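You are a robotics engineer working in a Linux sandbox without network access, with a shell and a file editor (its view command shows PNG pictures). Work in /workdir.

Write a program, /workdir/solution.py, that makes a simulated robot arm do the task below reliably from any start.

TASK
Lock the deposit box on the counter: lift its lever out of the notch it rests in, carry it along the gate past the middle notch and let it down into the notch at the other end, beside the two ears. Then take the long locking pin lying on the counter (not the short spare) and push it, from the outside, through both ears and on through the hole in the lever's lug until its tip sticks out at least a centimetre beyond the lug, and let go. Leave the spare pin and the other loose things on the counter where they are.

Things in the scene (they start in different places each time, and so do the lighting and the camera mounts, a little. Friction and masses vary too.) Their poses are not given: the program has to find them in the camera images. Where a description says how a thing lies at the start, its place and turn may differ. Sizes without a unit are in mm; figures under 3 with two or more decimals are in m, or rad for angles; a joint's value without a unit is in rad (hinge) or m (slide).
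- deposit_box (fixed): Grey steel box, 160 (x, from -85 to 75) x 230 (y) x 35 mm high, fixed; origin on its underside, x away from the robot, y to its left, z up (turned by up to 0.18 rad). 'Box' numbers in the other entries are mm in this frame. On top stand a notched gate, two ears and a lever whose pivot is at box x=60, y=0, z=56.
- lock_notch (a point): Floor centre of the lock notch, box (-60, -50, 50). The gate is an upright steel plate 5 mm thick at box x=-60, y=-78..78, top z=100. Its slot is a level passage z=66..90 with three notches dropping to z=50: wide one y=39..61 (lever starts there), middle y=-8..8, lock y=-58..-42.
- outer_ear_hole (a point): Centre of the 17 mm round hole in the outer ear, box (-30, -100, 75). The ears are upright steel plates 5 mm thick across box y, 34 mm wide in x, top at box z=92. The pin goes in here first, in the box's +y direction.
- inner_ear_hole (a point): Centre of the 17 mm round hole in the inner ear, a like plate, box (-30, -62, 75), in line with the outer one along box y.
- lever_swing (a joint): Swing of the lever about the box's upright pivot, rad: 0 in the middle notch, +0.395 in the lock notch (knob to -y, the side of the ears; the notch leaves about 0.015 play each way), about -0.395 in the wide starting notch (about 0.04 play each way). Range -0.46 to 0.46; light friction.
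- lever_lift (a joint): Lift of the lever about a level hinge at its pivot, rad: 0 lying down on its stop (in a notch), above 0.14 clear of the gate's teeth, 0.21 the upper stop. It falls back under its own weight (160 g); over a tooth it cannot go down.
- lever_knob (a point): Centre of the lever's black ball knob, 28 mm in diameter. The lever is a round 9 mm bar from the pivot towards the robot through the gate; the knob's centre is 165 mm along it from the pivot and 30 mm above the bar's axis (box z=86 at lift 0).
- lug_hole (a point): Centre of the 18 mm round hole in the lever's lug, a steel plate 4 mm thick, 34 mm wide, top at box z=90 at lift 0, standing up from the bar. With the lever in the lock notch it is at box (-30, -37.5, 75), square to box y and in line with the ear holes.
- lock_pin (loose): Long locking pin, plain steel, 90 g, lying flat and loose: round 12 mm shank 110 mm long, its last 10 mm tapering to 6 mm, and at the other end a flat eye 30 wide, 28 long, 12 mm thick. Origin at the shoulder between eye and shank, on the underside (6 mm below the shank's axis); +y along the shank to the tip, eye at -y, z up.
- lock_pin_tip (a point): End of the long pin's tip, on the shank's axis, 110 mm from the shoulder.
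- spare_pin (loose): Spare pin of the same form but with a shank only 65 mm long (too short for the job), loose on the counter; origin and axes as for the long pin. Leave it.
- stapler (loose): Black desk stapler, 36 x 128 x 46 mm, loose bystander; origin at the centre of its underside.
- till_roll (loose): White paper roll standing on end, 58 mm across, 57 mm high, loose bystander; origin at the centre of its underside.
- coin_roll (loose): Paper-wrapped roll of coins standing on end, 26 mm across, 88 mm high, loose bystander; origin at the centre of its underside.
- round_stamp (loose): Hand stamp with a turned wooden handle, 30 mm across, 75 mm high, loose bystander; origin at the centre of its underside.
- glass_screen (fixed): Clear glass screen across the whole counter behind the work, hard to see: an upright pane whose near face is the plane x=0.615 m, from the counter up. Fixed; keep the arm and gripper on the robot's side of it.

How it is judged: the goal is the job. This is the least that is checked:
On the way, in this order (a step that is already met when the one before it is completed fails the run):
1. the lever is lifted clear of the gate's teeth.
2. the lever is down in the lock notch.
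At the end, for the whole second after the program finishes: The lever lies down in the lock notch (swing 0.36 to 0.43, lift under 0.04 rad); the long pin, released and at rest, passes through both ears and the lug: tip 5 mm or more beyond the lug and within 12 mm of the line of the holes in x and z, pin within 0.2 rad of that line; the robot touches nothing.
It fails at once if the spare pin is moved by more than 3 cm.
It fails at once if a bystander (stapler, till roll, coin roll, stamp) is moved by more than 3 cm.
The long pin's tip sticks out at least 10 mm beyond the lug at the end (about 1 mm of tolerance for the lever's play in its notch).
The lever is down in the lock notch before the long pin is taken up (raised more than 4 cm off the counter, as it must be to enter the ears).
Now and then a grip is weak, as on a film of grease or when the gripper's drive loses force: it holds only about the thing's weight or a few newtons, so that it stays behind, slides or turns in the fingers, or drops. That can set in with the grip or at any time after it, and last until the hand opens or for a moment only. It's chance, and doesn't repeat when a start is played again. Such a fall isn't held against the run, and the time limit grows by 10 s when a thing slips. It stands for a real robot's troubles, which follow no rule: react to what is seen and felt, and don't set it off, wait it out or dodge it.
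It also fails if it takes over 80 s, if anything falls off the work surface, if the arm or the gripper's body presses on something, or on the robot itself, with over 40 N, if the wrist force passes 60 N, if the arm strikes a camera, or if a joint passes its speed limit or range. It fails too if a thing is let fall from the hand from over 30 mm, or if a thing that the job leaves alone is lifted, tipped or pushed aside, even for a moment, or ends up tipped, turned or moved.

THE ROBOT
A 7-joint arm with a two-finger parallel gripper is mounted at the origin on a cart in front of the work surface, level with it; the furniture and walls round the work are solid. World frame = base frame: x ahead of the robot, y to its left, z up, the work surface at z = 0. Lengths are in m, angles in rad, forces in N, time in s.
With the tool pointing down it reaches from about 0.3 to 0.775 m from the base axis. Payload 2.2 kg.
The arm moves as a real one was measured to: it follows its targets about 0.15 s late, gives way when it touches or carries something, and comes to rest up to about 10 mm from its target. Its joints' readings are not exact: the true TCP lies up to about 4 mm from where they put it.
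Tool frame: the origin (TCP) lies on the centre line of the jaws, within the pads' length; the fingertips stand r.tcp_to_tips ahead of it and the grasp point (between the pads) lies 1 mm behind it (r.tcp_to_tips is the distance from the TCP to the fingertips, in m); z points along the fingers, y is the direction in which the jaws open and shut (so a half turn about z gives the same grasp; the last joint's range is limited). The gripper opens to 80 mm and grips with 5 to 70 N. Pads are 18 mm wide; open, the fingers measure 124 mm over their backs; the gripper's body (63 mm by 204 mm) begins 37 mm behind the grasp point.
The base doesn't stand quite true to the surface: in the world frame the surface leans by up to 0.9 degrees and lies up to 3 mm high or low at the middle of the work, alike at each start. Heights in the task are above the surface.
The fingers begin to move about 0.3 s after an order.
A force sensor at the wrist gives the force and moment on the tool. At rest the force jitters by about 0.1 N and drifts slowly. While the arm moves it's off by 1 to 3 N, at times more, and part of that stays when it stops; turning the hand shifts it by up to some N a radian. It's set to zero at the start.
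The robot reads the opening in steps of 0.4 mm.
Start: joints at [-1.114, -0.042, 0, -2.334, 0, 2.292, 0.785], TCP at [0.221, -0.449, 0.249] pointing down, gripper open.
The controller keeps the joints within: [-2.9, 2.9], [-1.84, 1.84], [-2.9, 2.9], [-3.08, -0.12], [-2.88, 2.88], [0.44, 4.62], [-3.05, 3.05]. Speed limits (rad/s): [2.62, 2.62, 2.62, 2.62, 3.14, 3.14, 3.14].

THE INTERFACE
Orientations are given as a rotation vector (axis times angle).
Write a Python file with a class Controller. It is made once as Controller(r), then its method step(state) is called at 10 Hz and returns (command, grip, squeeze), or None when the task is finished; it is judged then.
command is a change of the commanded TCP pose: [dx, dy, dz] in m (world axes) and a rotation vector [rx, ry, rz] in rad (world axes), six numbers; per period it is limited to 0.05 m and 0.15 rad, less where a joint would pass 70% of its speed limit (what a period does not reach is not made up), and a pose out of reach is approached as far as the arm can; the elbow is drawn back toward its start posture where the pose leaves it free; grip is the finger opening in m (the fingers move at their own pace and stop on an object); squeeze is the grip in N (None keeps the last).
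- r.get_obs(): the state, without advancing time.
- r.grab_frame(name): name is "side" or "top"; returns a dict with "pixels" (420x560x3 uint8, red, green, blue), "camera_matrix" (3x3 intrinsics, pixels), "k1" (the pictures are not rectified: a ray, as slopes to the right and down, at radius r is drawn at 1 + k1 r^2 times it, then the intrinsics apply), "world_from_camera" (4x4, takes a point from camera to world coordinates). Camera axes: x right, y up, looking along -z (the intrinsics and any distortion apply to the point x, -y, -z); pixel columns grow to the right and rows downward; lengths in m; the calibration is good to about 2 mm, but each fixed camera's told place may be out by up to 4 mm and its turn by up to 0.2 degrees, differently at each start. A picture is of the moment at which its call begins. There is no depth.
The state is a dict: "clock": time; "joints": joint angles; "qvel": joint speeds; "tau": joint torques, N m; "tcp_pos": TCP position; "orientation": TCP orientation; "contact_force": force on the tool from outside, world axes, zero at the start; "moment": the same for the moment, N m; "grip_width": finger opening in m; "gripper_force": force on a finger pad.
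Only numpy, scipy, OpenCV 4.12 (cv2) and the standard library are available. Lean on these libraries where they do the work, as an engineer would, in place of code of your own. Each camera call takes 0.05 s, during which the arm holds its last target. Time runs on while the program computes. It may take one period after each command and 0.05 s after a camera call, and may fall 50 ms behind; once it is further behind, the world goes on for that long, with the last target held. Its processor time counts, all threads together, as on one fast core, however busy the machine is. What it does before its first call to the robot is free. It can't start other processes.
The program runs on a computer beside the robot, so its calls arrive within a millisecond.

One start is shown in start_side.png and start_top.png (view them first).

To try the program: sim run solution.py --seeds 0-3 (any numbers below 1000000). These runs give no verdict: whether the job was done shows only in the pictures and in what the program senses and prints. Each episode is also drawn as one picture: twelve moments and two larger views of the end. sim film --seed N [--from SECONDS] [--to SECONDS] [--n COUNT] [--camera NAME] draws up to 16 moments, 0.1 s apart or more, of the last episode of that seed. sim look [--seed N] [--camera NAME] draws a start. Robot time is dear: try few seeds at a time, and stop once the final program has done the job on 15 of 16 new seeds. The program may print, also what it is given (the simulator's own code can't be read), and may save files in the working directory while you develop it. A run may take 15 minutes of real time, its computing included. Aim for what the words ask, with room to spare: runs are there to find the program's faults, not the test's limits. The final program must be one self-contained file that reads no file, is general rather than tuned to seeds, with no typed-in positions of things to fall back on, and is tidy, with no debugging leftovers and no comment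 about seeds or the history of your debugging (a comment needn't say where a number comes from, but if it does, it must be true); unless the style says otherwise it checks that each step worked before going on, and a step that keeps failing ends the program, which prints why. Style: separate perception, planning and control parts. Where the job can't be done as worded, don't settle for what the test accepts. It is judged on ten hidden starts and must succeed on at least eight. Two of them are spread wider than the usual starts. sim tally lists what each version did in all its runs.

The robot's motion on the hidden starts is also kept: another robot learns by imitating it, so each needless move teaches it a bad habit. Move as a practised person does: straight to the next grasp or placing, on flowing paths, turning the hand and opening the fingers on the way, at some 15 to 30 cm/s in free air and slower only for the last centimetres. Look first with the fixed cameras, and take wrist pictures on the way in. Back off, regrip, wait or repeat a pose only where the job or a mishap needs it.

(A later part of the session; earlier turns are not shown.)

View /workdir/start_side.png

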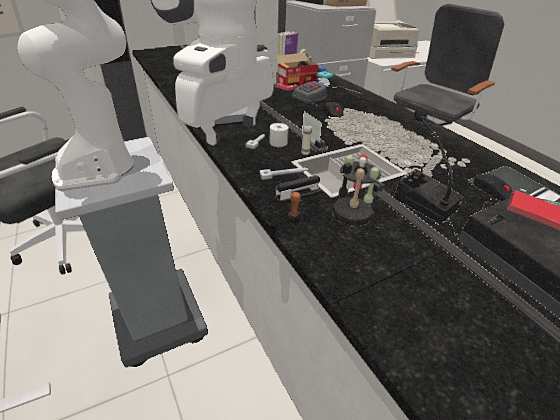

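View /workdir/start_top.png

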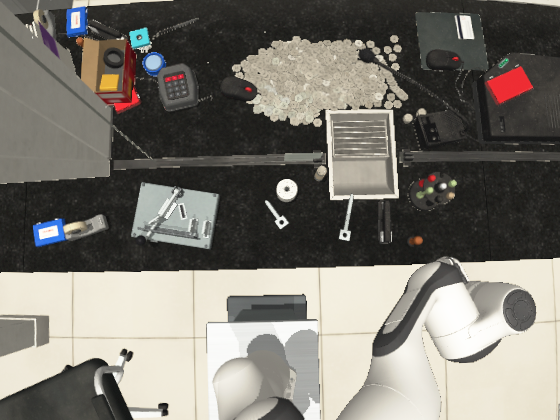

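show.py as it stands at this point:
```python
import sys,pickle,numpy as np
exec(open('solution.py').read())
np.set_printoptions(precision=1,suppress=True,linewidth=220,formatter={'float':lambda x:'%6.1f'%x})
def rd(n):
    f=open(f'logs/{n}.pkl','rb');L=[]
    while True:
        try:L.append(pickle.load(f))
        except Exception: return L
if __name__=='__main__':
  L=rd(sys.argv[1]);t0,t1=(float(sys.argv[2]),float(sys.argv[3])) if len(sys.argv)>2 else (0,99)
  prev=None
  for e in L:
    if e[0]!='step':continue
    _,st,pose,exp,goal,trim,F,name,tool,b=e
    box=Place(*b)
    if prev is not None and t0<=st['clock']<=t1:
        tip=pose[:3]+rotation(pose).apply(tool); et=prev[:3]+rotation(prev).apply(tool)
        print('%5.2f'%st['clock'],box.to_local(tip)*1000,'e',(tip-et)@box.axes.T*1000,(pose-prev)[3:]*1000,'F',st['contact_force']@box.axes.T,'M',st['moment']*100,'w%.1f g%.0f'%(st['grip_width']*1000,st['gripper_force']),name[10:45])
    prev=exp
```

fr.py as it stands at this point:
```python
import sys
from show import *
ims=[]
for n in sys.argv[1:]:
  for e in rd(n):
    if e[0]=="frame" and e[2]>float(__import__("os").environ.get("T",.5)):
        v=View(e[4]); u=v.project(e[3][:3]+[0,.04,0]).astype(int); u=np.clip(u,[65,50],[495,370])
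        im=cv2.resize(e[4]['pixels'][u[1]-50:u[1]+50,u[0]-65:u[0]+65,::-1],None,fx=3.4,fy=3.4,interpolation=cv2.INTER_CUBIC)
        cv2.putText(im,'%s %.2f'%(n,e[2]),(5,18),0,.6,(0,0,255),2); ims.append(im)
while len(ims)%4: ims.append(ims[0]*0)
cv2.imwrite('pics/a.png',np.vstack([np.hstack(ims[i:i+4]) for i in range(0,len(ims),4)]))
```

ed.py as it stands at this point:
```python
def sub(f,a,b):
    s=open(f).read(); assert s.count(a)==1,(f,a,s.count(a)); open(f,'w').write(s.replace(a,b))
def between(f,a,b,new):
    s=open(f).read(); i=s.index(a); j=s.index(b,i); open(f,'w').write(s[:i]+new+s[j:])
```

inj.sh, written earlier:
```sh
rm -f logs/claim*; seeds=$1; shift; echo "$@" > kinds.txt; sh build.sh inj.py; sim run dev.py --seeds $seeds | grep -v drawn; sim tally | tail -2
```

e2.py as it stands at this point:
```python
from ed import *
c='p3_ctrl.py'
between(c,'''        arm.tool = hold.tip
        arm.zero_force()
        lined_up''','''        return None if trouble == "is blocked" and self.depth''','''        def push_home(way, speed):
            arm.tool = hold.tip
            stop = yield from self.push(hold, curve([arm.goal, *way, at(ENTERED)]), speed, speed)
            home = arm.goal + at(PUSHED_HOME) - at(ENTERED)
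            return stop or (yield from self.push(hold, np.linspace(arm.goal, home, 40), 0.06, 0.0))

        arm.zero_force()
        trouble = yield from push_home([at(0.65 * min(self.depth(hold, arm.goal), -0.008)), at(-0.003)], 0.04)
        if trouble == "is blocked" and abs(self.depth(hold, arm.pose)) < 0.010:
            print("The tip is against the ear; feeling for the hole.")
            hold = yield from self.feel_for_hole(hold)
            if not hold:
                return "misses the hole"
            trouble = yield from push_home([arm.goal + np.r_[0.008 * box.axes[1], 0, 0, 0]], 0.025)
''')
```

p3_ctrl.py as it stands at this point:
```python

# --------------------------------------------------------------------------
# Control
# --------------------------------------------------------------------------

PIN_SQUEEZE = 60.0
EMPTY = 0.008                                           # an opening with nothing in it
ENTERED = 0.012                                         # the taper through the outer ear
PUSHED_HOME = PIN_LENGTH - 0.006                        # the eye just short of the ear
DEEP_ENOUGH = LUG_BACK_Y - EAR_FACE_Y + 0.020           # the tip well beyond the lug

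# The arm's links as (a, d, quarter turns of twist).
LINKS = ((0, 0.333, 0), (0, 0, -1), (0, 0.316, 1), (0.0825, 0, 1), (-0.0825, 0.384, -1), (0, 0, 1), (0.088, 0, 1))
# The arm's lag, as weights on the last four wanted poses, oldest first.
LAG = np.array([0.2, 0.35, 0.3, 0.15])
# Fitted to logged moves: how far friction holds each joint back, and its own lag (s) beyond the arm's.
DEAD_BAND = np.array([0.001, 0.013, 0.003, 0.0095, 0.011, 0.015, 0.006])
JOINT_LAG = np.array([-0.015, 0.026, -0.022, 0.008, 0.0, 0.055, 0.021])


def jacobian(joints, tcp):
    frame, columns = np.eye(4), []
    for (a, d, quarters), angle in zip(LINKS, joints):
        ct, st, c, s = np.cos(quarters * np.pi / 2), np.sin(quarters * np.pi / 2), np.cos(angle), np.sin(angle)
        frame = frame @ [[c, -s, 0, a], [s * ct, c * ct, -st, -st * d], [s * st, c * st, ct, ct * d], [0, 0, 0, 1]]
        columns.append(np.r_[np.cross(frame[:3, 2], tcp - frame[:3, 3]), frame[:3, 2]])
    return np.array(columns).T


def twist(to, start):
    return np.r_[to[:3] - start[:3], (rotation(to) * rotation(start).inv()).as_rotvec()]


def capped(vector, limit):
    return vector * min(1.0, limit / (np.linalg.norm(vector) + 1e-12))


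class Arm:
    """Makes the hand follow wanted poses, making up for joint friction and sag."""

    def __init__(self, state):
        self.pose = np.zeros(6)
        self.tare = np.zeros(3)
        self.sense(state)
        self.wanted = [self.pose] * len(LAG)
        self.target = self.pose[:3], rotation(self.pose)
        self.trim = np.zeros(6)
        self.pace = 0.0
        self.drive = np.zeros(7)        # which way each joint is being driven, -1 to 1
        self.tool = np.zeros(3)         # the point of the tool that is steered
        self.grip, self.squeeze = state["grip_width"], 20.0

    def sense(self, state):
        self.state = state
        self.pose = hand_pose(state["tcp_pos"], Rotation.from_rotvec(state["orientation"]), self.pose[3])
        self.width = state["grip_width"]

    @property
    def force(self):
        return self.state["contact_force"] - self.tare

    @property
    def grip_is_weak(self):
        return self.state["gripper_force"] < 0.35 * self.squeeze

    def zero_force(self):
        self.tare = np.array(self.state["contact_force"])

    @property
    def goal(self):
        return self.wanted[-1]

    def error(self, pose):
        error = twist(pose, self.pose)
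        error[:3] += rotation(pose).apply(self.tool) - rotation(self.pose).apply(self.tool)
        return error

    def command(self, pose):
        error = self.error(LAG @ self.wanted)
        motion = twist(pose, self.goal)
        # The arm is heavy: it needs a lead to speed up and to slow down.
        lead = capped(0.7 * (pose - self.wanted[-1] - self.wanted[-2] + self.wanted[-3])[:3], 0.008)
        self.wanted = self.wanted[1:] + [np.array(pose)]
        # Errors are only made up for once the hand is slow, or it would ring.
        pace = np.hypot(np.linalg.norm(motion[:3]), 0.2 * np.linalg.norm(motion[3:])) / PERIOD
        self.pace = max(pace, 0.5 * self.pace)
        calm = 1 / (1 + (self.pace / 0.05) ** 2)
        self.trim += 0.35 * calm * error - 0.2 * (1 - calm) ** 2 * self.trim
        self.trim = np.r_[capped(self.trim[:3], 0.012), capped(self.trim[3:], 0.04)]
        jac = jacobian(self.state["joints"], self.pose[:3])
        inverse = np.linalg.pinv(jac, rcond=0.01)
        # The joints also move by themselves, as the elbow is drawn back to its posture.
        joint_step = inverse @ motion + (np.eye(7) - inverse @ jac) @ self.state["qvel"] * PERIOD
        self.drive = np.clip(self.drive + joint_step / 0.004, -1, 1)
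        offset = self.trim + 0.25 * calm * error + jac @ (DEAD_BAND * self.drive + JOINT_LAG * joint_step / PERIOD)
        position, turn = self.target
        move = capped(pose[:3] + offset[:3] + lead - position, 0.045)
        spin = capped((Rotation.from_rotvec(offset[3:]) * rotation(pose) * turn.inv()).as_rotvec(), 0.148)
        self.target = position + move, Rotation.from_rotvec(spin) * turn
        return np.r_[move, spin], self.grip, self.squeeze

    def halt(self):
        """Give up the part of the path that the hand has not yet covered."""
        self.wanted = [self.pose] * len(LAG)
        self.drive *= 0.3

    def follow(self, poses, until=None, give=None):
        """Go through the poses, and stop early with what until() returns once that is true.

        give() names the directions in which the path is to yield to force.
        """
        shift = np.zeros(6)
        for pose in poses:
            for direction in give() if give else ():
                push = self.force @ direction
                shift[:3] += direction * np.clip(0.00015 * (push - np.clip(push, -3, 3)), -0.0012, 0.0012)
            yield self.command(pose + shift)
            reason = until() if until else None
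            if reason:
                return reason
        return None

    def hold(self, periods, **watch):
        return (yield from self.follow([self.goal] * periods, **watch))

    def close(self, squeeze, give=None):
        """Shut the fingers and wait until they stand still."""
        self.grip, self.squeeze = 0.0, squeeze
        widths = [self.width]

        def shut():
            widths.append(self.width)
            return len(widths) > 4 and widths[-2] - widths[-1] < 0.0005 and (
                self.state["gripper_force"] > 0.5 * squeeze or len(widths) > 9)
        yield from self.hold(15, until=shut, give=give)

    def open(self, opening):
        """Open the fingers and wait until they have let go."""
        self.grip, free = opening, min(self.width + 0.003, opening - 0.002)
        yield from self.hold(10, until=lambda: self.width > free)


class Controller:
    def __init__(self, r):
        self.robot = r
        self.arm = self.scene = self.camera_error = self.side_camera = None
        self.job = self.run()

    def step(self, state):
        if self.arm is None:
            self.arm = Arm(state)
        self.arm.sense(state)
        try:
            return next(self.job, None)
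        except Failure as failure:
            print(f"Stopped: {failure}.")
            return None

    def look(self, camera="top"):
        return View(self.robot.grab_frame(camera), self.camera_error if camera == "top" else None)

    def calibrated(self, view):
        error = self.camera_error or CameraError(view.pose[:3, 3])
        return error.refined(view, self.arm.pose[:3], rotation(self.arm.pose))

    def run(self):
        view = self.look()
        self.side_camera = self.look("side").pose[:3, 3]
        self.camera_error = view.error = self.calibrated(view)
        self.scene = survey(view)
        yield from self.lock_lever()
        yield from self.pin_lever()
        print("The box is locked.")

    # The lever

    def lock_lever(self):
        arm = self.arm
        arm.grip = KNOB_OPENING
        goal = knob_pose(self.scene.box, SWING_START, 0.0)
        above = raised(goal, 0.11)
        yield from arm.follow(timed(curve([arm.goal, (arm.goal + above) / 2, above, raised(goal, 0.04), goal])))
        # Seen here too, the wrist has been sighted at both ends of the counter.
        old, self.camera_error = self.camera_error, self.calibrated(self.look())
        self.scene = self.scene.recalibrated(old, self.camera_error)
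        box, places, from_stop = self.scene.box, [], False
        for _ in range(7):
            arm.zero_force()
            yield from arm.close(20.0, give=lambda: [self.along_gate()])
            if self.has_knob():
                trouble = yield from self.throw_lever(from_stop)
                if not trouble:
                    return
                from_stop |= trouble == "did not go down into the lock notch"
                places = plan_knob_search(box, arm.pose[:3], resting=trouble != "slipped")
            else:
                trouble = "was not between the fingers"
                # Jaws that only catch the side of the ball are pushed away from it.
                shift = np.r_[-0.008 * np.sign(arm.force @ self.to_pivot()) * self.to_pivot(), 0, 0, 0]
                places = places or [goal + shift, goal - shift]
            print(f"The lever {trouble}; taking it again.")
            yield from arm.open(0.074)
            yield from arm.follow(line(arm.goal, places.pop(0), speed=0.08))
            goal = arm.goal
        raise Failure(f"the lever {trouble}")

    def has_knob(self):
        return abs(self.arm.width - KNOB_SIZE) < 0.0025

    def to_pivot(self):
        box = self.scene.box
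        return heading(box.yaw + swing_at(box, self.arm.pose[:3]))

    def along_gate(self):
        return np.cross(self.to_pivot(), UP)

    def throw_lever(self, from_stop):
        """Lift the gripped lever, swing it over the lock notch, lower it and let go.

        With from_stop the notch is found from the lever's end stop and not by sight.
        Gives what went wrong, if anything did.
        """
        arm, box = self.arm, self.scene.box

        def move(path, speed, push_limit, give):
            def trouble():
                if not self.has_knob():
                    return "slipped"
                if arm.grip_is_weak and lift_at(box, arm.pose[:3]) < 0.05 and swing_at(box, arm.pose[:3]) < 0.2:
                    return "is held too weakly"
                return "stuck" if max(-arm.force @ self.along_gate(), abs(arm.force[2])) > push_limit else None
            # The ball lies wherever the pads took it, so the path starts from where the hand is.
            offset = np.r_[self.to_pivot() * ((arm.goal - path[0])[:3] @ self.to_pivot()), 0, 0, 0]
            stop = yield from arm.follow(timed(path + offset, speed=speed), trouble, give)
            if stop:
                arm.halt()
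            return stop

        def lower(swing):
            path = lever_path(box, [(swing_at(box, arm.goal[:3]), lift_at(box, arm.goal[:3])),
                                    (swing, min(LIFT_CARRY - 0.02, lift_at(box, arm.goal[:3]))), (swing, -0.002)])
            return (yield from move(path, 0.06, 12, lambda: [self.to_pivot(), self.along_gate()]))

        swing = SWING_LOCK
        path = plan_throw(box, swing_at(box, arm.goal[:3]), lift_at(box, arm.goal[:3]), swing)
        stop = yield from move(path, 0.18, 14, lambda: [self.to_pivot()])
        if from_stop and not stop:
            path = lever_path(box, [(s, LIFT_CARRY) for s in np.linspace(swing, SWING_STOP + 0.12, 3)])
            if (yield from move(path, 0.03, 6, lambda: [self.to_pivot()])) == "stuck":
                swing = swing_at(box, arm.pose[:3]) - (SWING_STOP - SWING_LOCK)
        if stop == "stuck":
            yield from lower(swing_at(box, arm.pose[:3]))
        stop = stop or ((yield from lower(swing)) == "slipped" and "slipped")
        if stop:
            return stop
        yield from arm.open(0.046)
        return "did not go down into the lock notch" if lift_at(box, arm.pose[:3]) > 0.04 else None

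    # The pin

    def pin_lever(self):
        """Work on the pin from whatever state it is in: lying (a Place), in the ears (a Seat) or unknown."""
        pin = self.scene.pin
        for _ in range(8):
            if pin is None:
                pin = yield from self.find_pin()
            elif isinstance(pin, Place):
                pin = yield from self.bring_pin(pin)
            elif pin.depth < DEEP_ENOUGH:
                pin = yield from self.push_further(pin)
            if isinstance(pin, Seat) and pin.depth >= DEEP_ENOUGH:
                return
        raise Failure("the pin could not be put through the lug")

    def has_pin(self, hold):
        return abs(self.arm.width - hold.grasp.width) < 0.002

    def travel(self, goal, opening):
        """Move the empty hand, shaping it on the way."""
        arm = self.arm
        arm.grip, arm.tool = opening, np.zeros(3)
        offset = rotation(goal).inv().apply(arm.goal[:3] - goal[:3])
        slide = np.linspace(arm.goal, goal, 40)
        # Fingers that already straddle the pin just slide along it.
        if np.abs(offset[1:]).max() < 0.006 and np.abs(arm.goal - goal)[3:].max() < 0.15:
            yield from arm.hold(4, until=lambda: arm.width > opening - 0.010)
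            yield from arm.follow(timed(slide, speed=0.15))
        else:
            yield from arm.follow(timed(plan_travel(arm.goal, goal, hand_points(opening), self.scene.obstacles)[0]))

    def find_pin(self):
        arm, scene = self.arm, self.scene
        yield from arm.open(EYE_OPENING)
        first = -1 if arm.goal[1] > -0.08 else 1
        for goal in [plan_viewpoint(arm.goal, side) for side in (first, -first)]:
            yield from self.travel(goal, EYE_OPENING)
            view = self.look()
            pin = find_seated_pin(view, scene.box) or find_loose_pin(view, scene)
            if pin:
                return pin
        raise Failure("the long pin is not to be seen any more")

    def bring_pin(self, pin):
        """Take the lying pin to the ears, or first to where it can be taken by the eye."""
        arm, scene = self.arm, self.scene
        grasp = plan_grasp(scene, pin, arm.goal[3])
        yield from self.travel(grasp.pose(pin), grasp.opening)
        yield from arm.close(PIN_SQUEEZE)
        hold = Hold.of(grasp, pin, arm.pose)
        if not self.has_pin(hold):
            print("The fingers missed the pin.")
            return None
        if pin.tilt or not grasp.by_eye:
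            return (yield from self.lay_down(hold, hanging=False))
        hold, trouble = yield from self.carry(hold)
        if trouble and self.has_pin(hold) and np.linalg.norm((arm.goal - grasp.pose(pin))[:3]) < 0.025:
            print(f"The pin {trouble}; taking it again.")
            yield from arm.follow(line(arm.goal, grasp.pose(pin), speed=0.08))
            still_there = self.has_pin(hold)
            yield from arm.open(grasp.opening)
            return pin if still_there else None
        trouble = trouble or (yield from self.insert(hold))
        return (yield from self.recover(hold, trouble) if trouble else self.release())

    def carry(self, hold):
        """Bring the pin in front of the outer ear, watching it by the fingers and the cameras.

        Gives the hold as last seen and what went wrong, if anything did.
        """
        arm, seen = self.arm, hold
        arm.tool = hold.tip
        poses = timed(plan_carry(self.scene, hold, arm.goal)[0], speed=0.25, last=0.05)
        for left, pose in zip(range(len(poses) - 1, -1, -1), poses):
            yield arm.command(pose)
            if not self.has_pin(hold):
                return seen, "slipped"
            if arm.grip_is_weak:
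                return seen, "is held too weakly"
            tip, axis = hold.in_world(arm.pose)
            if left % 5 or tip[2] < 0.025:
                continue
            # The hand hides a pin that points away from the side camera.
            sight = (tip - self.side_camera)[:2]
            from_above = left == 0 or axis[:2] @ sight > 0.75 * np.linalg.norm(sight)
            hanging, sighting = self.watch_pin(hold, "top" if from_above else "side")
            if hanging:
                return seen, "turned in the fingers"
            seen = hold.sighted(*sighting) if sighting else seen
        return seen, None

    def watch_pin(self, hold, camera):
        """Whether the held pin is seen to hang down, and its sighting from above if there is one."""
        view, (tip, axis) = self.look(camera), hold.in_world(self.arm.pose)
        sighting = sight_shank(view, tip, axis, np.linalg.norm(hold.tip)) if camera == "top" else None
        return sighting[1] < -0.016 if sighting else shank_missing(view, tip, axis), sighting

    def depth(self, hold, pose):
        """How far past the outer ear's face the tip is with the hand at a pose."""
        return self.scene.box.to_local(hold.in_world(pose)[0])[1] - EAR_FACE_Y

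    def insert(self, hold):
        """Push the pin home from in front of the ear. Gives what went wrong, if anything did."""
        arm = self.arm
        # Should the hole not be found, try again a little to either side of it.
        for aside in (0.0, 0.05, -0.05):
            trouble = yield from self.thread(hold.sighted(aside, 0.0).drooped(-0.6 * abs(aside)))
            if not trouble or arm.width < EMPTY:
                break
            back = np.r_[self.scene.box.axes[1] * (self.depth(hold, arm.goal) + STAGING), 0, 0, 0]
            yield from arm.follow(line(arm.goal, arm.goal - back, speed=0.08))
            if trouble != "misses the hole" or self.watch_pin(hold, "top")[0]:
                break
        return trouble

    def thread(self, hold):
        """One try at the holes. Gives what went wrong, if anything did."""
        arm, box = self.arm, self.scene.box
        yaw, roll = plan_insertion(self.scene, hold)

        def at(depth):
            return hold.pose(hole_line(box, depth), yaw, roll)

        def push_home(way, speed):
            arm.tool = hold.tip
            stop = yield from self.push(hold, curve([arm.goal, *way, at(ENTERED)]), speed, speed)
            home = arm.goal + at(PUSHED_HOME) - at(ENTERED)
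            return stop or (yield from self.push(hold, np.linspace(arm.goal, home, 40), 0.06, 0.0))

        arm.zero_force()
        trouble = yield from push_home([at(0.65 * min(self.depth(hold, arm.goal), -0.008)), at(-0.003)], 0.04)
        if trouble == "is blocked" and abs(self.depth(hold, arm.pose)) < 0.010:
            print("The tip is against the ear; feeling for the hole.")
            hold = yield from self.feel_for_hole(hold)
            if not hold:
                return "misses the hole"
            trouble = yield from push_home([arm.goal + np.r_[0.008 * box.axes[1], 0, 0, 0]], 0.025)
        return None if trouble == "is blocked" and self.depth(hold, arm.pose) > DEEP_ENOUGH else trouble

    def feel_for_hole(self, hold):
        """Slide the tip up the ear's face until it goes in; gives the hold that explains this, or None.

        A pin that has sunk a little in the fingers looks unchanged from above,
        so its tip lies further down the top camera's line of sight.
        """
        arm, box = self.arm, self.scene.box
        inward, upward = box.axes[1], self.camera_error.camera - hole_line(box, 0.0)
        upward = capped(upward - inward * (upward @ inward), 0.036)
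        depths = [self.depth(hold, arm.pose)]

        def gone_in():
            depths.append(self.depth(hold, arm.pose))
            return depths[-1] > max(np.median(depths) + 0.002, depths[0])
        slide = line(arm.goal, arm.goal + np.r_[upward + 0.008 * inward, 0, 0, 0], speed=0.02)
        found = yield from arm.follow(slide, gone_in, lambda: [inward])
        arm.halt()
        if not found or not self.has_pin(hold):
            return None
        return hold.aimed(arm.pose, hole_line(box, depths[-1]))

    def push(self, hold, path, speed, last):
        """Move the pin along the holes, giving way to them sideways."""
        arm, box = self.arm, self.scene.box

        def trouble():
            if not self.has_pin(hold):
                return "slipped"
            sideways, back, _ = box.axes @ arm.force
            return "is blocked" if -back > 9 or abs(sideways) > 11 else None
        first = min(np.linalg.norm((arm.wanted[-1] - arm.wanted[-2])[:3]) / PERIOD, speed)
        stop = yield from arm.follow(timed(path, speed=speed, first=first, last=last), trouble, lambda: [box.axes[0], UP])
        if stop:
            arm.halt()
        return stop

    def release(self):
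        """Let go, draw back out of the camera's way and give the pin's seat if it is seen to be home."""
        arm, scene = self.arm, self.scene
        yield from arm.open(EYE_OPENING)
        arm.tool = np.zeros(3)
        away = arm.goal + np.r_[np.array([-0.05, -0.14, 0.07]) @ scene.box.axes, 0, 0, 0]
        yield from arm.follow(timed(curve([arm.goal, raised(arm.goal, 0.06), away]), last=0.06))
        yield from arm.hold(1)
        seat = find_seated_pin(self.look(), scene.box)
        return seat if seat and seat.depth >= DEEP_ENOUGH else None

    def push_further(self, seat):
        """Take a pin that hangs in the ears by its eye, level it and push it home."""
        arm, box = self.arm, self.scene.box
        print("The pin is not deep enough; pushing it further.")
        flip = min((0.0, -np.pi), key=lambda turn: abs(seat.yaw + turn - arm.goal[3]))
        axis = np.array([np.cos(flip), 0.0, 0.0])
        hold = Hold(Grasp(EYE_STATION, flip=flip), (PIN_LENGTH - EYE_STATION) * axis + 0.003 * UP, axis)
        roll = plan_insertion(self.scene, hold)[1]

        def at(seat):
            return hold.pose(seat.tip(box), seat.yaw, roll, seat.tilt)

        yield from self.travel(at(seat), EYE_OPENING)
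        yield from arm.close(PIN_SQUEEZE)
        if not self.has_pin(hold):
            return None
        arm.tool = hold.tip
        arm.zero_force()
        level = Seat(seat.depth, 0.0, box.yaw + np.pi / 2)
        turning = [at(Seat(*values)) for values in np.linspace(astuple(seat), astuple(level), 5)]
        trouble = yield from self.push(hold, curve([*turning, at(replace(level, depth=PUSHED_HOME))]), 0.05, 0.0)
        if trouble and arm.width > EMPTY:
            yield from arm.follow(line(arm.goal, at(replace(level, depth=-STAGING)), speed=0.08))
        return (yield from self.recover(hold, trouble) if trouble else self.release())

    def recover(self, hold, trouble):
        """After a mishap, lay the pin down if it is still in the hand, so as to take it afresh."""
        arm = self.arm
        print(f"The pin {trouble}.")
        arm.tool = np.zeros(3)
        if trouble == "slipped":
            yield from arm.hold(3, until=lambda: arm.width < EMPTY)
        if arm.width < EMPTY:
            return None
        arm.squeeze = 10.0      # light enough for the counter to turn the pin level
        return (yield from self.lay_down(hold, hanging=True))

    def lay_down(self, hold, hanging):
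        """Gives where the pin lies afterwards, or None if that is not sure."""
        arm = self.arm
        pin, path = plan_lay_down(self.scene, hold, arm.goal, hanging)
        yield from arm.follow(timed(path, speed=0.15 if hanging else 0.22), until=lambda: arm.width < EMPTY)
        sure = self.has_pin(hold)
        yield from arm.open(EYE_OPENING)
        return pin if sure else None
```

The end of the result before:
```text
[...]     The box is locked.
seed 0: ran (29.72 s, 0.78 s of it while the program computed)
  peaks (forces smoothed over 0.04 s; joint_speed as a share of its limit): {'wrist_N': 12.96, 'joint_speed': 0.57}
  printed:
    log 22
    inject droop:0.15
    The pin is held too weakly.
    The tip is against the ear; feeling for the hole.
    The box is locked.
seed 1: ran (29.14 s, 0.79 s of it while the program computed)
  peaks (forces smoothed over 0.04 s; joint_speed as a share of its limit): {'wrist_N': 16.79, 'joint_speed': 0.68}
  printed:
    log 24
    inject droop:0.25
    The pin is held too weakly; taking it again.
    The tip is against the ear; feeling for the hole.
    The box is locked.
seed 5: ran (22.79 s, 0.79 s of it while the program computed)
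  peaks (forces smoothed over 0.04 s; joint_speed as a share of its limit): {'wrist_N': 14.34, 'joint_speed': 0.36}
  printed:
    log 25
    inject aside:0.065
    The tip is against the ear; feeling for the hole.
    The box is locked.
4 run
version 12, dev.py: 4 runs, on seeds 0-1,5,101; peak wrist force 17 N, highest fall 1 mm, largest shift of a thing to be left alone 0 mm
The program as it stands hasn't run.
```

```bash
cd /workdir; for n in 24 25; do echo == $n; python3 show.py $n | grep -A44 -m1 "feel" | cut -c1-54,78-105,130-; done; python3 show.py 22 14 23 | cut -c1-54,78-105,130- | awk 'NR%2'
```

```text
== 24
21.59 [ -32.5  -94.6   73.1] e [  -2.5  -11.8   -1.9] F [  -0.9  -10.5    1.0] M [9.5 g60 insert/insert/thread/feel_for_hole/
21.69 [ -32.2  -94.4   73.2] e [   0.3    0.3   -0.2] F [  -1.4  -10.2    1.2] M [9.5 g60 insert/insert/thread/feel_for_hole/
21.79 [ -31.9  -95.2   73.5] e [   0.7   -0.2   -0.8] F [  -0.4   -0.7   -0.7] M [9.5 g60 insert/insert/thread/feel_for_hole/
21.89 [ -31.7  -95.6   74.3] e [   1.0   -0.2   -1.5] F [  -1.0   -0.2   -0.6] M [9.5 g60 insert/insert/thread/feel_for_hole/
21.99 [ -31.5  -95.5   75.8] e [   1.4    0.2   -1.9] F [  -1.0   -0.7   -0.6] M [9.5 g60 insert/insert/thread/feel_for_hole/
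22.09 [ -31.0  -95.9   77.8] e [   2.1   -0.3   -1.8] F [  -0.3    0.5   -0.6] M [9.5 g60 insert/insert/thread/feel_for_hole/
22.19 [ -30.4  -96.7   80.5] e [   2.8   -1.6   -0.9] F [  -0.4    0.4   -0.8] M [9.5 g60 insert/insert/thread/feel_for_hole/
22.29 [ -30.4  -97.0   83.5] e [   3.0   -2.3    0.2] F [  -0.2   -0.1   -0.3] M [9.5 g60 insert/insert/thread/feel_for_hole/
22.39 [ -31.1  -95.8   86.4] e [   2.5   -1.5    1.2] F [  -0.3   -0.5   -0.6] M [9.5 g60 insert/insert/thread/feel_for_hole/
22.49 [ -32.1  -95.5   88.2] e [   1.7   -1.7    1.1] F [  -0.7   -1.9   -0.1] M [9.5 g60 insert/insert/thread/feel_for_hole/
22.59 [ -33.1  -95.4   89.3] e [   0.8   -1.9    0.3] F [   0.1   -1.7   -0.3] M [9.5 g60 insert/insert/thread/feel_for_hole/
22.69 [ -33.8  -95.2   90.2] e [   0.3   -2.2   -0.6] F [  -0.2   -3.1   -0.4] M [9.5 g60 insert/insert/thread/feel_for_hole/
22.79 [ -34.3  -95.0   91.2] e [  -0.1   -2.4   -1.5] F [  -0.4   -2.9   -1.1] M [9.5 g60 insert/insert/thread/feel_for_hole/
22.89 [ -34.7  -94.9   92.6] e [  -0.3   -2.6   -2.0] F [   0.1   -2.9   -1.3] M [9.5 g60 insert/insert/thread/feel_for_hole/
22.99 [ -35.0  -94.8   94.5] e [  -0.4   -2.8   -2.0] F [  -0.3   -3.0   -0.0] M [9.5 g60 insert/insert/thread/feel_for_hole/
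23.09 [ -35.0  -94.1   97.2] e [  -0.2   -2.4   -1.2] F [  -0.8   -2.3   -1.0] M [9.5 g60 insert/insert/thread/feel_for_hole/
23.19 [ -30.2  -95.0   75.8] e [   0.0   -0.2    0.4] F [   0.0   -0.2   -0.6] M [9.5 g60 insert/insert/thread/push_home/push
23.29 [ -30.4  -91.5   79.1] e [  -0.2    3.2    3.3] F [  -0.9    0.1    0.0] M [9.5 g60 insert/insert/thread/push_home/push
23.39 [ -29.5  -89.3   81.6] e [   0.6    4.5    5.7] F [  -0.8   -1.2   -2.4] M [9.5 g60 insert/insert/thread/push_home/push
23.49 [ -29.4  -87.0   81.4] e [   0.7    5.3    5.7] F [  -0.4   -1.7   -3.6] M [9.5 g60 insert/insert/thread/push_home/push
23.59 [ -30.9  -85.7   80.4] e [  -0.8    5.1    4.7] F [  -0.9    0.4   -1.5] M [9.5 g60 insert/insert/thread/push_home/push
23.69 [ -31.8  -87.7   79.2] e [  -1.7    2.1    3.6] F [   0.1    0.6   -0.7] M [9.5 g60 insert/insert/thread/push_home/push
23.79 [ -32.2  -90.7   78.0] e [  -2.2   -1.5    2.5] F [  -0.5   -0.8   -0.0] M [9.5 g60 insert/insert/thread/push_home/push
23.89 [ -32.9  -92.3   76.6] e [  -2.9   -3.4    1.1] F [  -0.4   -0.3   -0.6] M [9.5 g60 insert/insert/thread/push_home/push
23.99 [ -32.9  -91.9   75.7] e [  -2.9   -3.0    0.4] F [   0.6    1.0   -0.5] M [9.5 g60 insert/insert/thread/push_home/push
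24.09 [ -32.7  -90.9   75.4] e [  -2.7   -2.0    0.2] F [  -0.1    0.3   -0.5] M [9.5 g60 insert/insert/thread/push_home/push
24.19 [ -32.6  -90.6   75.5] e [  -2.6   -1.5    0.3] F [   0.0   -0.3    0.2] M [9.5 g60 insert/insert/thread/push_home/push
24.29 [ -32.9  -91.2   75.6] e [  -2.9   -1.9    0.5] F [   0.7   -0.4   -0.3] M [9.5 g60 insert/insert/thread/push_home/push
24.39 [ -33.2  -92.5   75.4] e [  -3.2   -2.8    0.4] F [  -0.9   -0.6   -0.9] M [9.5 g60 insert/insert/thread/push_home/push
24.49 [ -33.0  -93.6   74.9] e [  -3.0   -4.2   -0.1] F [   0.3   -0.9   -1.0] M [9.5 g60 insert/insert/thread/push_home/push
24.59 [ -32.2  -89.6   74.9] e [  -2.2   -2.2   -0.1] F [  -1.1   -2.3   -0.3] M [9.5 g60 insert/insert/thread/push_home/push
24.69 [ -32.3  -79.8   75.8] e [  -2.3    3.5    0.8] F [   0.6    0.7   -1.1] M [9.5 g60 insert/insert/thread/push_home/push
24.79 [ -32.6  -73.0   76.1] e [  -2.6    4.7    1.1] F [   1.6    0.5   -1.3] M [9.5 g60 insert/insert/thread/push_home/push
24.89 [ -32.3  -71.6   76.2] e [  -2.3    0.5    1.2] F [  -0.7   -0.5   -0.8] M [9.5 g60 insert/insert/thread/push_home/push
24.99 [ -31.9  -69.9   76.0] e [  -1.9   -3.5    1.0] F [   0.1   -1.1   -1.3] M [9.5 g60 insert/insert/thread/push_home/push
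25.09 [ -31.7  -64.6   75.9] e [  -1.7   -3.9    0.9] F [   0.3   -0.8    0.2] M [9.5 g60 insert/insert/thread/push_home/push
25.19 [ -31.9  -56.8   75.7] e [  -1.9   -1.8    0.7] F [   0.2   -0.8   -0.3] M [9.5 g60 insert/insert/thread/push_home/push
25.29 [ -31.9  -49.7   75.7] e [  -1.9   -0.4    0.7] F [   0.9   -0.3    0.8] M [9.5 g60 insert/insert/thread/push_home/push
25.39 [ -31.7  -44.3   75.8] e [  -1.7   -0.7    0.8] F [  -0.0   -0.2    0.3] M [9.5 g60 insert/insert/thread/push_home/push
25.49 [ -31.6  -39.5   75.7] e [  -1.6   -1.6    0.7] F [   0.7   -1.0   -0.4] M [9.5 g60 insert/insert/thread/push_home/push
25.59 [ -31.5  -34.4   75.4] e [  -1.5   -2.2    0.4] F [   0.0   -0.5    0.6] M [9.5 g60 insert/insert/thread/push_home/push
25.69 [ -31.5  -28.7   74.9] e [  -1.5   -2.2   -0.1] F [  -0.0   -0.7    1.1] M [9.5 g60 insert/insert/thread/push_home/push
25.79 [ -31.1  -22.7   74.8] e [  -1.1   -1.8   -0.2] F [  -1.1   -0.6    0.5] M [9.5 g60 insert/insert/thread/push_home/push
25.89 [ -30.5  -16.6   75.0] e [  -0.5   -1.4    0.0] F [   0.1    0.0    0.7] M [9.5 g60 insert/insert/thread/push_home/push
25.99 [ -30.4  -11.0   74.9] e [  -0.4   -1.2   -0.1] F [  -1.2   -0.5    1.7] M [9.5 g60 insert/insert/thread/push_home/push
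== 25
15.54 [ -29.0 -100.3   74.4] e [   1.0   -7.7   -0.6] F [  -2.0  -10.3   -0.5] M [9.5 g60 insert/insert/thread/feel_for_hole/
15.64 [ -28.8 -100.2   74.0] e [   0.2    0.2   -0.6] F [  -2.1  -11.2   -0.1] M [9.5 g60 insert/insert/thread/feel_for_hole/
15.74 [ -29.6 -100.9   73.6] e [  -0.5   -0.1   -1.9] F [  -0.1   -1.9   -1.6] M [9.5 g60 insert/insert/thread/feel_for_hole/
15.84 [ -30.8 -101.1   73.6] e [  -1.4    0.0   -3.4] F [   0.3   -2.2   -1.2] M [9.5 g60 insert/insert/thread/feel_for_hole/
15.94 [ -30.8 -101.2   74.8] e [  -1.3    0.1   -4.1] F [  -0.2   -2.1   -1.2] M [9.5 g60 insert/insert/thread/feel_for_hole/
16.04 [ -30.0 -101.3   77.1] e [  -0.2   -0.1   -3.7] F [  -0.2   -1.6   -1.0] M [9.5 g60 insert/insert/thread/feel_for_hole/
16.14 [ -28.8 -101.4   80.2] e [   1.2   -0.6   -2.5] F [   0.1   -1.9   -0.7] M [9.5 g60 insert/insert/thread/feel_for_hole/
16.24 [ -28.3 -101.6   83.5] e [   2.0   -1.3   -1.1] F [   0.4   -2.1   -1.3] M [9.5 g60 insert/insert/thread/feel_for_hole/
16.34 [ -28.7 -101.5   86.3] e [   1.8   -1.6   -0.1] F [  -0.0   -2.2   -0.6] M [9.5 g60 insert/insert/thread/feel_for_hole/
16.44 [ -29.8 -100.8   88.7] e [   1.0   -1.3    0.4] F [   0.4   -3.8   -1.4] M [9.5 g60 insert/insert/thread/feel_for_hole/
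16.54 [ -31.0 -100.8   90.5] e [  -0.0   -1.7    0.4] F [   0.4   -3.5   -1.3] M [9.5 g60 insert/insert/thread/feel_for_hole/
16.64 [ -32.0 -100.7   92.1] e [  -0.8   -2.0    0.1] F [  -0.1   -3.2   -0.7] M [9.5 g60 insert/insert/thread/feel_for_hole/
16.74 [ -32.6 -100.5   93.7] e [  -1.1   -2.1   -0.2] F [   0.1   -3.3   -1.0] M [9.5 g60 insert/insert/thread/feel_for_hole/
16.84 [ -32.9  -99.2   95.6] e [  -1.2   -1.2   -0.2] F [  -0.3   -1.9   -0.9] M [9.5 g60 insert/insert/thread/feel_for_hole/
16.94 [ -30.1 -100.1   75.7] e [  -1.0    0.5    0.0] F [  -0.2   -1.3   -0.9] M [9.5 g60 insert/insert/thread/push_home/push
17.04 [ -30.1  -98.8   77.7] e [   0.0    1.0    2.0] F [  -0.0   -2.0   -0.2] M [9.5 g60 insert/insert/thread/push_home/push
17.14 [ -30.5  -96.8   78.2] e [  -0.5    2.1    2.5] F [   0.5   -2.7    0.1] M [9.5 g60 insert/insert/thread/push_home/push
17.24 [ -32.9  -94.0   77.3] e [  -2.8    3.2    1.7] F [   0.5   -1.7   -0.6] M [9.5 g60 insert/insert/thread/push_home/push
17.34 [ -35.1  -92.3   75.8] e [  -5.0    3.1    0.2] F [  -0.2   -1.8   -0.0] M [9.5 g60 insert/insert/thread/push_home/push
17.44 [ -35.3  -92.2   75.5] e [  -5.2    1.7    0.0] F [  -0.6   -1.6   -0.4] M [9.5 g60 insert/insert/thread/push_home/push
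17.54 [ -32.8  -92.8   76.8] e [  -2.8   -0.0    1.4] F [  -0.1   -2.1   -0.6] M [9.5 g60 insert/insert/thread/push_home/push
17.64 [ -30.4  -93.0   78.0] e [  -0.4   -1.0    2.7] F [  -0.5   -2.2   -0.5] M [9.5 g60 insert/insert/thread/push_home/push
17.74 [ -29.8  -92.6   77.7] e [   0.2   -1.2    2.5] F [   0.7   -2.0   -2.1] M [9.5 g60 insert/insert/thread/push_home/push
17.84 [ -30.2  -92.0   76.5] e [  -0.3   -1.0    1.3] F [  -0.1   -2.5   -1.7] M [9.5 g60 insert/insert/thread/push_home/push
17.94 [ -30.6  -91.4   75.3] e [  -0.7   -0.7    0.2] F [   0.1   -2.7   -1.0] M [9.5 g60 insert/insert/thread/push_home/push
18.04 [ -30.5  -91.1   75.0] e [  -0.5   -0.6   -0.1] F [   0.5   -1.5    0.8] M [9.5 g60 insert/insert/thread/push_home/push
18.14 [ -30.4  -91.1   74.9] e [  -0.4   -1.3   -0.2] F [  -0.1   -3.2    0.5] M [9.5 g60 insert/insert/thread/push_home/push
18.24 [ -29.2  -88.3   75.4] e [   0.8   -0.8    0.4] F [  -0.8   -3.6    0.1] M [9.5 g60 insert/insert/thread/push_home/push
18.34 [ -29.9  -80.6   76.8] e [   0.1    2.6    1.8] F [  -0.4   -2.1    1.3] M [9.5 g60 insert/insert/thread/push_home/push
18.44 [ -31.3  -74.8   77.3] e [  -1.3    2.9    2.3] F [   0.6   -3.0    1.6] M [9.5 g60 insert/insert/thread/push_home/push
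18.54 [ -31.7  -72.3   77.1] e [  -1.7   -0.2    2.1] F [   0.7   -4.1    1.6] M [9.5 g60 insert/insert/thread/push_home/push
18.64 [ -31.5  -69.1   76.8] e [  -1.5   -2.8    1.8] F [  -0.4   -4.5    3.0] M [9.5 g60 insert/insert/thread/push_home/push
18.74 [ -30.8  -64.0   77.1] e [  -0.8   -3.3    2.1] F [   0.2   -5.5    4.9] M [9.5 g60 insert/insert/thread/push_home/push
18.84 [ -29.7  -57.7   77.7] e [   0.3   -2.7    2.6] F [  -0.1   -5.6    6.3] M [9.5 g60 insert/insert/thread/push_home/push
18.94 [ -28.5  -51.6   78.3] e [   1.5   -2.3    3.0] F [   0.4   -5.8    6.7] M [9.5 g60 insert/insert/thread/push_home/push
19.04 [ -27.2  -46.1   79.1] e [   2.8   -2.5    3.4] F [  -0.6   -6.5    7.6] M [9.5 g60 insert/insert/thread/push_home/push
19.14 [ -25.4  -40.8   80.3] e [   4.6   -2.9    4.0] F [  -0.8   -7.3    9.1] M [9.5 g60 insert/insert/thread/push_home/push
19.24 [ -23.3  -35.5   82.1] e [   6.7   -3.3    5.1] F [  -0.1   -7.4    9.2] M [9.5 g60 insert/insert/thread/push_home/push
19.34 [ -21.7  -29.9   84.3] e [   8.3   -3.4    6.5] F [  -0.1   -6.7    6.7] M [9.5 g60 insert/insert/thread/push_home/push
19.44 [ -20.9  -23.6   86.4] e [   9.0   -2.7    7.7] F [   0.0   -6.1    7.0] M [9.5 g60 insert/insert/thread/push_home/push
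19.54 [ -20.9  -17.0   88.0] e [   9.1   -1.9    8.4] F [   0.3   -5.7    6.6] M [9.5 g60 insert/insert/thread/push_home/push
19.64 [ -20.7  -11.3   89.4] e [   9.2   -1.6    9.1] F [   0.1   -5.4    7.4] M [9.5 g60 insert/insert/thread/push_home/push
19.74 [ -21.0   -6.9   90.3] e [   9.0   -2.1    9.3] F [   0.3   -7.1    9.6] M [9.5 g60 release/open/hold/follow
19.84 [ -21.2   -4.2   90.7] e [   8.7   -3.0    9.2] F [   0.1   -7.9   11.6] M [9.5 g60 release/open/hold/follow
19.94 [ -21.3   -3.7   90.6] e [   8.6   -4.6    8.7] F [   0.4   -6.9   12.5] M [9.5 g60 release/open/hold/follow
14.03 [ -56.4 -379.3   82.5] e [  -7.0    2.1   -6.9] F [  -0.5   -1.5   -0.4] M [0.6 g60 lay_down/follow
14.22 [ -59.0 -382.7   47.8] e [  -6.5    0.6   -6.0] F [   1.0    0.4   -2.6] M [0.6 g60 lay_down/follow
14.43 [ -52.0 -385.6   34.4] e [   1.3   -1.6    4.6] F [   1.5   -0.6   -1.4] M [0.6 g60 lay_down/follow
14.62 [ -54.5 -384.8   21.1] e [  -0.9   -0.7    4.8] F [   1.1   -0.9   -1.3] M [0.6 g60 lay_down/open/hold/follow
14.82 [ -54.8 -382.8    9.8] e [  -1.2    1.4   -0.4] F [   0.3   -0.2   -1.0] M [0.6 g60 lay_down/open/hold/follow
15.03 [ -51.7 -382.4    9.4] e [   1.9    1.9   -0.1] F [   1.3   -0.5    0.1] M [7.0 g0 travel/hold/follow
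15.22 [ -52.3 -384.1    8.6] e [   1.3    0.1   -0.8] F [   1.2   -0.3    0.3] M [6.3 g0 travel/follow
15.43 [ -53.0 -386.1    8.3] e [   0.5    1.1   -1.2] F [   2.0    0.6    0.4] M [5.7 g0 travel/follow
15.62 [ -55.8 -404.4    8.2] e [  -2.5   -1.5   -1.6] F [   2.8    0.6    0.3] M [6.1 g0 travel/follow
15.82 [ -56.3 -430.4    8.5] e [  -3.6   -2.5   -1.7] F [   1.6   -0.6    0.1] M [6.1 g0 travel/follow
16.02 [ -54.7 -443.9    9.3] e [  -2.4    4.5   -1.3] F [   1.7   -0.9    0.2] M [6.1 g0 travel/follow
16.23 [ -53.3 -456.4   10.4] e [  -1.2    4.1   -0.4] F [   1.9   -0.5   -0.4] M [6.1 g0 close/hold/follow
16.43 [ -52.8 -467.0   10.9] e [  -0.9   -0.9   -0.1] F [   0.9   -1.4    0.2] M [6.1 g0 close/hold/follow
16.62 [ -52.4 -467.8   10.5] e [  -0.4   -1.0   -0.5] F [   1.3   -0.3   -0.1] M [9.7 g0 close/hold/follow
16.82 [ -51.8 -467.8   10.5] e [   0.1   -1.1   -0.4] F [   1.4   -0.5   -0.0] M [9.5 g60 close/hold/follow
17.02 [ -54.1 -343.8    6.0] e [   0.2   -1.0   -1.1] F [   0.9   -0.4   -0.2] M [9.5 g60 carry
17.23 [ -51.0 -344.6   13.6] e [   3.2   -2.3   -2.5] F [   1.6   -0.7   -2.7] M [9.5 g60 carry
17.43 [ -48.3 -342.3   43.4] e [   5.2   -4.0    3.3] F [   0.8   -0.7   -2.1] M [9.5 g60 carry
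17.62 [ -48.5 -450.7   66.0] e [   1.0   -0.8   -0.8] F [   1.0    0.1   -1.2] M [9.9 g16 recover/lay_down/follow
17.82 [ -47.6 -428.2   68.2] e [  -0.1    7.4   -5.3] F [   2.4    1.9   -0.8] M [9.9 g10 recover/lay_down/follow
18.02 [ -48.7 -442.1   60.9] e [  -1.5   -2.6    0.4] F [   0.4   -1.3   -0.4] M [9.9 g10 recover/lay_down/follow
18.23 [ -49.5 -446.4   37.5] e [  -2.3    1.1   -1.0] F [   0.8   -1.8   -1.9] M [9.9 g10 recover/lay_down/follow
18.43 [ -47.1 -447.5   24.2] e [   0.1    3.1    1.9] F [   0.8    0.0   -0.6] M [9.9 g10 recover/lay_down/follow
18.62 [ -46.7 -450.3   16.9] e [   0.6    1.2    3.4] F [   0.8    0.7   -0.7] M [9.9 g10 recover/lay_down/open/hold/follow
18.82 [ -47.2 -453.0   13.0] e [   0.1   -1.4    1.9] F [   1.3    0.5    0.2] M [9.9 g10 recover/lay_down/open/hold/follow
19.02 [ -47.8 -453.3    9.8] e [  -0.5   -1.6   -1.3] F [   1.1   -0.7   -0.2] M [4.2 g0 travel/follow
19.23 [ -47.6 -452.3    8.6] e [  -0.3   -1.0   -2.4] F [   1.0   -0.3    0.7] M [6.1 g0 close/hold/follow
19.43 [ -46.9 -450.6    8.7] e [   0.4    0.1   -2.3] F [   1.2   -0.2   -0.0] M [6.1 g0 close/hold/follow
19.62 [ -46.8 -450.6    8.7] e [   0.5    0.0   -2.3] F [   0.9   -0.1   -0.3] M [0.2 g0 close/hold/follow
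19.82 [ -49.5 -327.8    6.0] e [  -0.4   -0.0   -2.4] F [   1.1   -0.2   -0.4] M [9.5 g60 carry
20.02 [ -48.0 -328.4    8.2] e [   1.1   -0.8   -3.6] F [   1.1   -0.6   -2.1] M [9.5 g60 carry
20.23 [ -45.9 -327.4   30.5] e [   3.0   -1.5    0.9] F [   0.1   -0.8   -1.9] M [9.5 g60 carry
20.43 [ -45.7 -318.6   60.2] e [   2.1   -0.3    5.0] F [   1.4   -0.6    0.4] M [9.5 g60 carry
20.68 [ -46.9 -293.8   66.1] e [  -1.7    3.5   -4.1] F [   1.5   -1.3   -2.6] M [9.5 g60 carry
20.88 [ -32.7 -253.8   73.2] e [   7.6    3.1   -2.3] F [   3.1   -1.3   -0.6] M [9.5 g60 carry
21.12 [ -30.1 -199.8   73.9] e [   4.5    9.7   -1.7] F [   2.1    1.9   -0.4] M [9.5 g60 carry
21.32 [ -31.5 -176.9   73.4] e [  -0.7   -5.4   -1.7] F [   1.6   -1.0   -1.2] M [9.5 g60 carry
21.52 [ -36.1 -154.5   91.8] e [  -3.9   -4.7   -1.5] F [  -0.1    0.3   -1.2] M [9.5 g60 insert/insert/thread/push_home/push
21.77 [ -32.4 -134.9   92.7] e [  -0.6    2.2    2.5] F [   1.6    0.2   -0.9] M [9.5 g60 insert/insert/thread/push_home/push
21.98 [ -32.1 -124.2   85.1] e [  -1.3    4.4    2.9] F [   1.0    0.3   -0.5] M [9.5 g60 insert/insert/thread/push_home/push
22.18 [ -34.3 -123.9   75.9] e [  -4.1   -3.2   -0.8] F [   1.1   -1.2   -1.6] M [9.5 g60 insert/insert/thread/push_home/push
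22.38 [ -34.0 -113.4   72.0] e [  -4.0   -0.7   -3.1] F [   1.2    1.0   -1.3] M [9.5 g60 insert/insert/thread/push_home/push
22.57 [ -29.0 -105.5   74.1] e [   1.0   -0.7   -0.9] F [   0.9   -0.2   -0.7] M [9.5 g60 insert/insert/thread/push_home/push
22.77 [ -27.9 -100.0   74.4] e [   2.1   -3.1   -0.6] F [   1.4   -0.9   -1.3] M [9.5 g60 insert/insert/thread/push_home/push
22.98 [ -28.2  -98.1   72.3] e [   1.8  -10.0   -2.7] F [   0.3   -8.8    0.2] M [9.5 g60 insert/insert/thread/feel_for_hole/
```

```bash
cd /workdir; T=20 python3 fr.py 25 23 >/dev/null; python3 - <<'E'
import cv2,glob,os
f=sorted(glob.glob('/workdir/pics/film_*_5.png'),key=os.path.getmtime)[-1]; g=f.replace('_5.png','_1.png')
out=[]
for x in (f,g):
    im=cv2.imread(x); out.append(cv2.hconcat([cv2.resize(im[830:950,170:370],None,fx=4,fy=4,interpolation=cv2.INTER_CUBIC),cv2.resize(im[750:870,800:1000],None,fx=4,fy=4,interpolation=cv2.INTER_CUBIC)]))
cv2.imwrite('/workdir/pics/a.png',cv2.vconcat(out))
E
cat > e3.py <<'E'
from ed import *
c='p3_ctrl.py'
between(c,'''        inward, upward = box.axes[1]''','''    def push(self, hold, path''','''        inward, upward = box.axes[1], self.camera_error.camera - hole_line(box, 0.0)
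        upward -= inward * (upward @ inward)
        upward /= np.linalg.norm(upward)
        depths = [self.depth(hold, arm.pose)]

        def slide(rise, advance, until):
            end = arm.goal + np.r_[rise * upward + advance * inward, 0, 0, 0]
            return (yield from arm.follow(line(arm.goal, end, speed=0.02), until, lambda: [inward]))

        def gone_in():
            depths.append(self.depth(hold, arm.pose))
            return depths[-1] > max(np.median(depths) + 0.002, depths[0])

        # The tip also goes forward over the top of the ear, but only the hole stops it from rising further.
        found = (yield from slide(0.036, 0.008, gone_in)) and (yield from slide(0.020, 0.012, lambda: arm.force[2] < -4))
        arm.halt()
        if not found or not self.has_pin(hold):
            return None
        return hold.aimed(arm.pose, hole_line(box, self.depth(hold, arm.pose)) + 0.004 * upward)

''')
sub(c,'''            sideways, back, _ = box.axes @ arm.force
            return "is blocked" if -back > 9 or abs(sideways) > 11 else None''','''            sideways, along, upward = box.axes @ arm.force
            return "is blocked" if -along > 9 or np.hypot(sideways, upward) > 11 else None''')
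sub(c,'''[arm.goal + np.r_[0.008 * box.axes[1], 0, 0, 0]], 0.025)''','''[(arm.goal + at(ENTERED)) / 2], 0.025)''')
E
python3 e3.py; sh inj.sh 101,1,5 droop:0.12 droop:0.25 aside:0.07
```

View /workdir/pics/a.png

```text
seed 101: ran (22.86 s, 0.86 s of it while the program computed)
  peaks (forces smoothed over 0.04 s; joint_speed as a share of its limit): {'wrist_N': 8.97, 'joint_speed': 0.72}
  printed:
    log 26
    inject droop:0.12
    The tip is against the ear; feeling for the hole.
    The box is locked.
seed 1: ran (38.56 s, 0.91 s of it while the program computed)
  peaks (forces smoothed over 0.04 s; joint_speed as a share of its limit): {'wrist_N': 18.96, 'joint_speed': 0.38}
  printed:
    log 28
    inject aside:0.07
    The pin is held too weakly.
    The tip is against the ear; feeling for the hole.
    The box is locked.
seed 5: ran (24.93 s, 0.93 s of it while the program computed)
  peaks (forces smoothed over 0.04 s; joint_speed as a share of its limit): {'wrist_N': 13.6, 'joint_speed': 0.54}
  printed:
    log 27
    inject droop:0.25
    The tip is against the ear; feeling for the hole.
    The box is locked.
3 run
version 13, dev.py: 3 runs, on seeds 1,5,101; peak wrist force 19 N, highest fall 1 mm, largest shift of a thing to be left alone 0 mm
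The program as it stands hasn't run.
```

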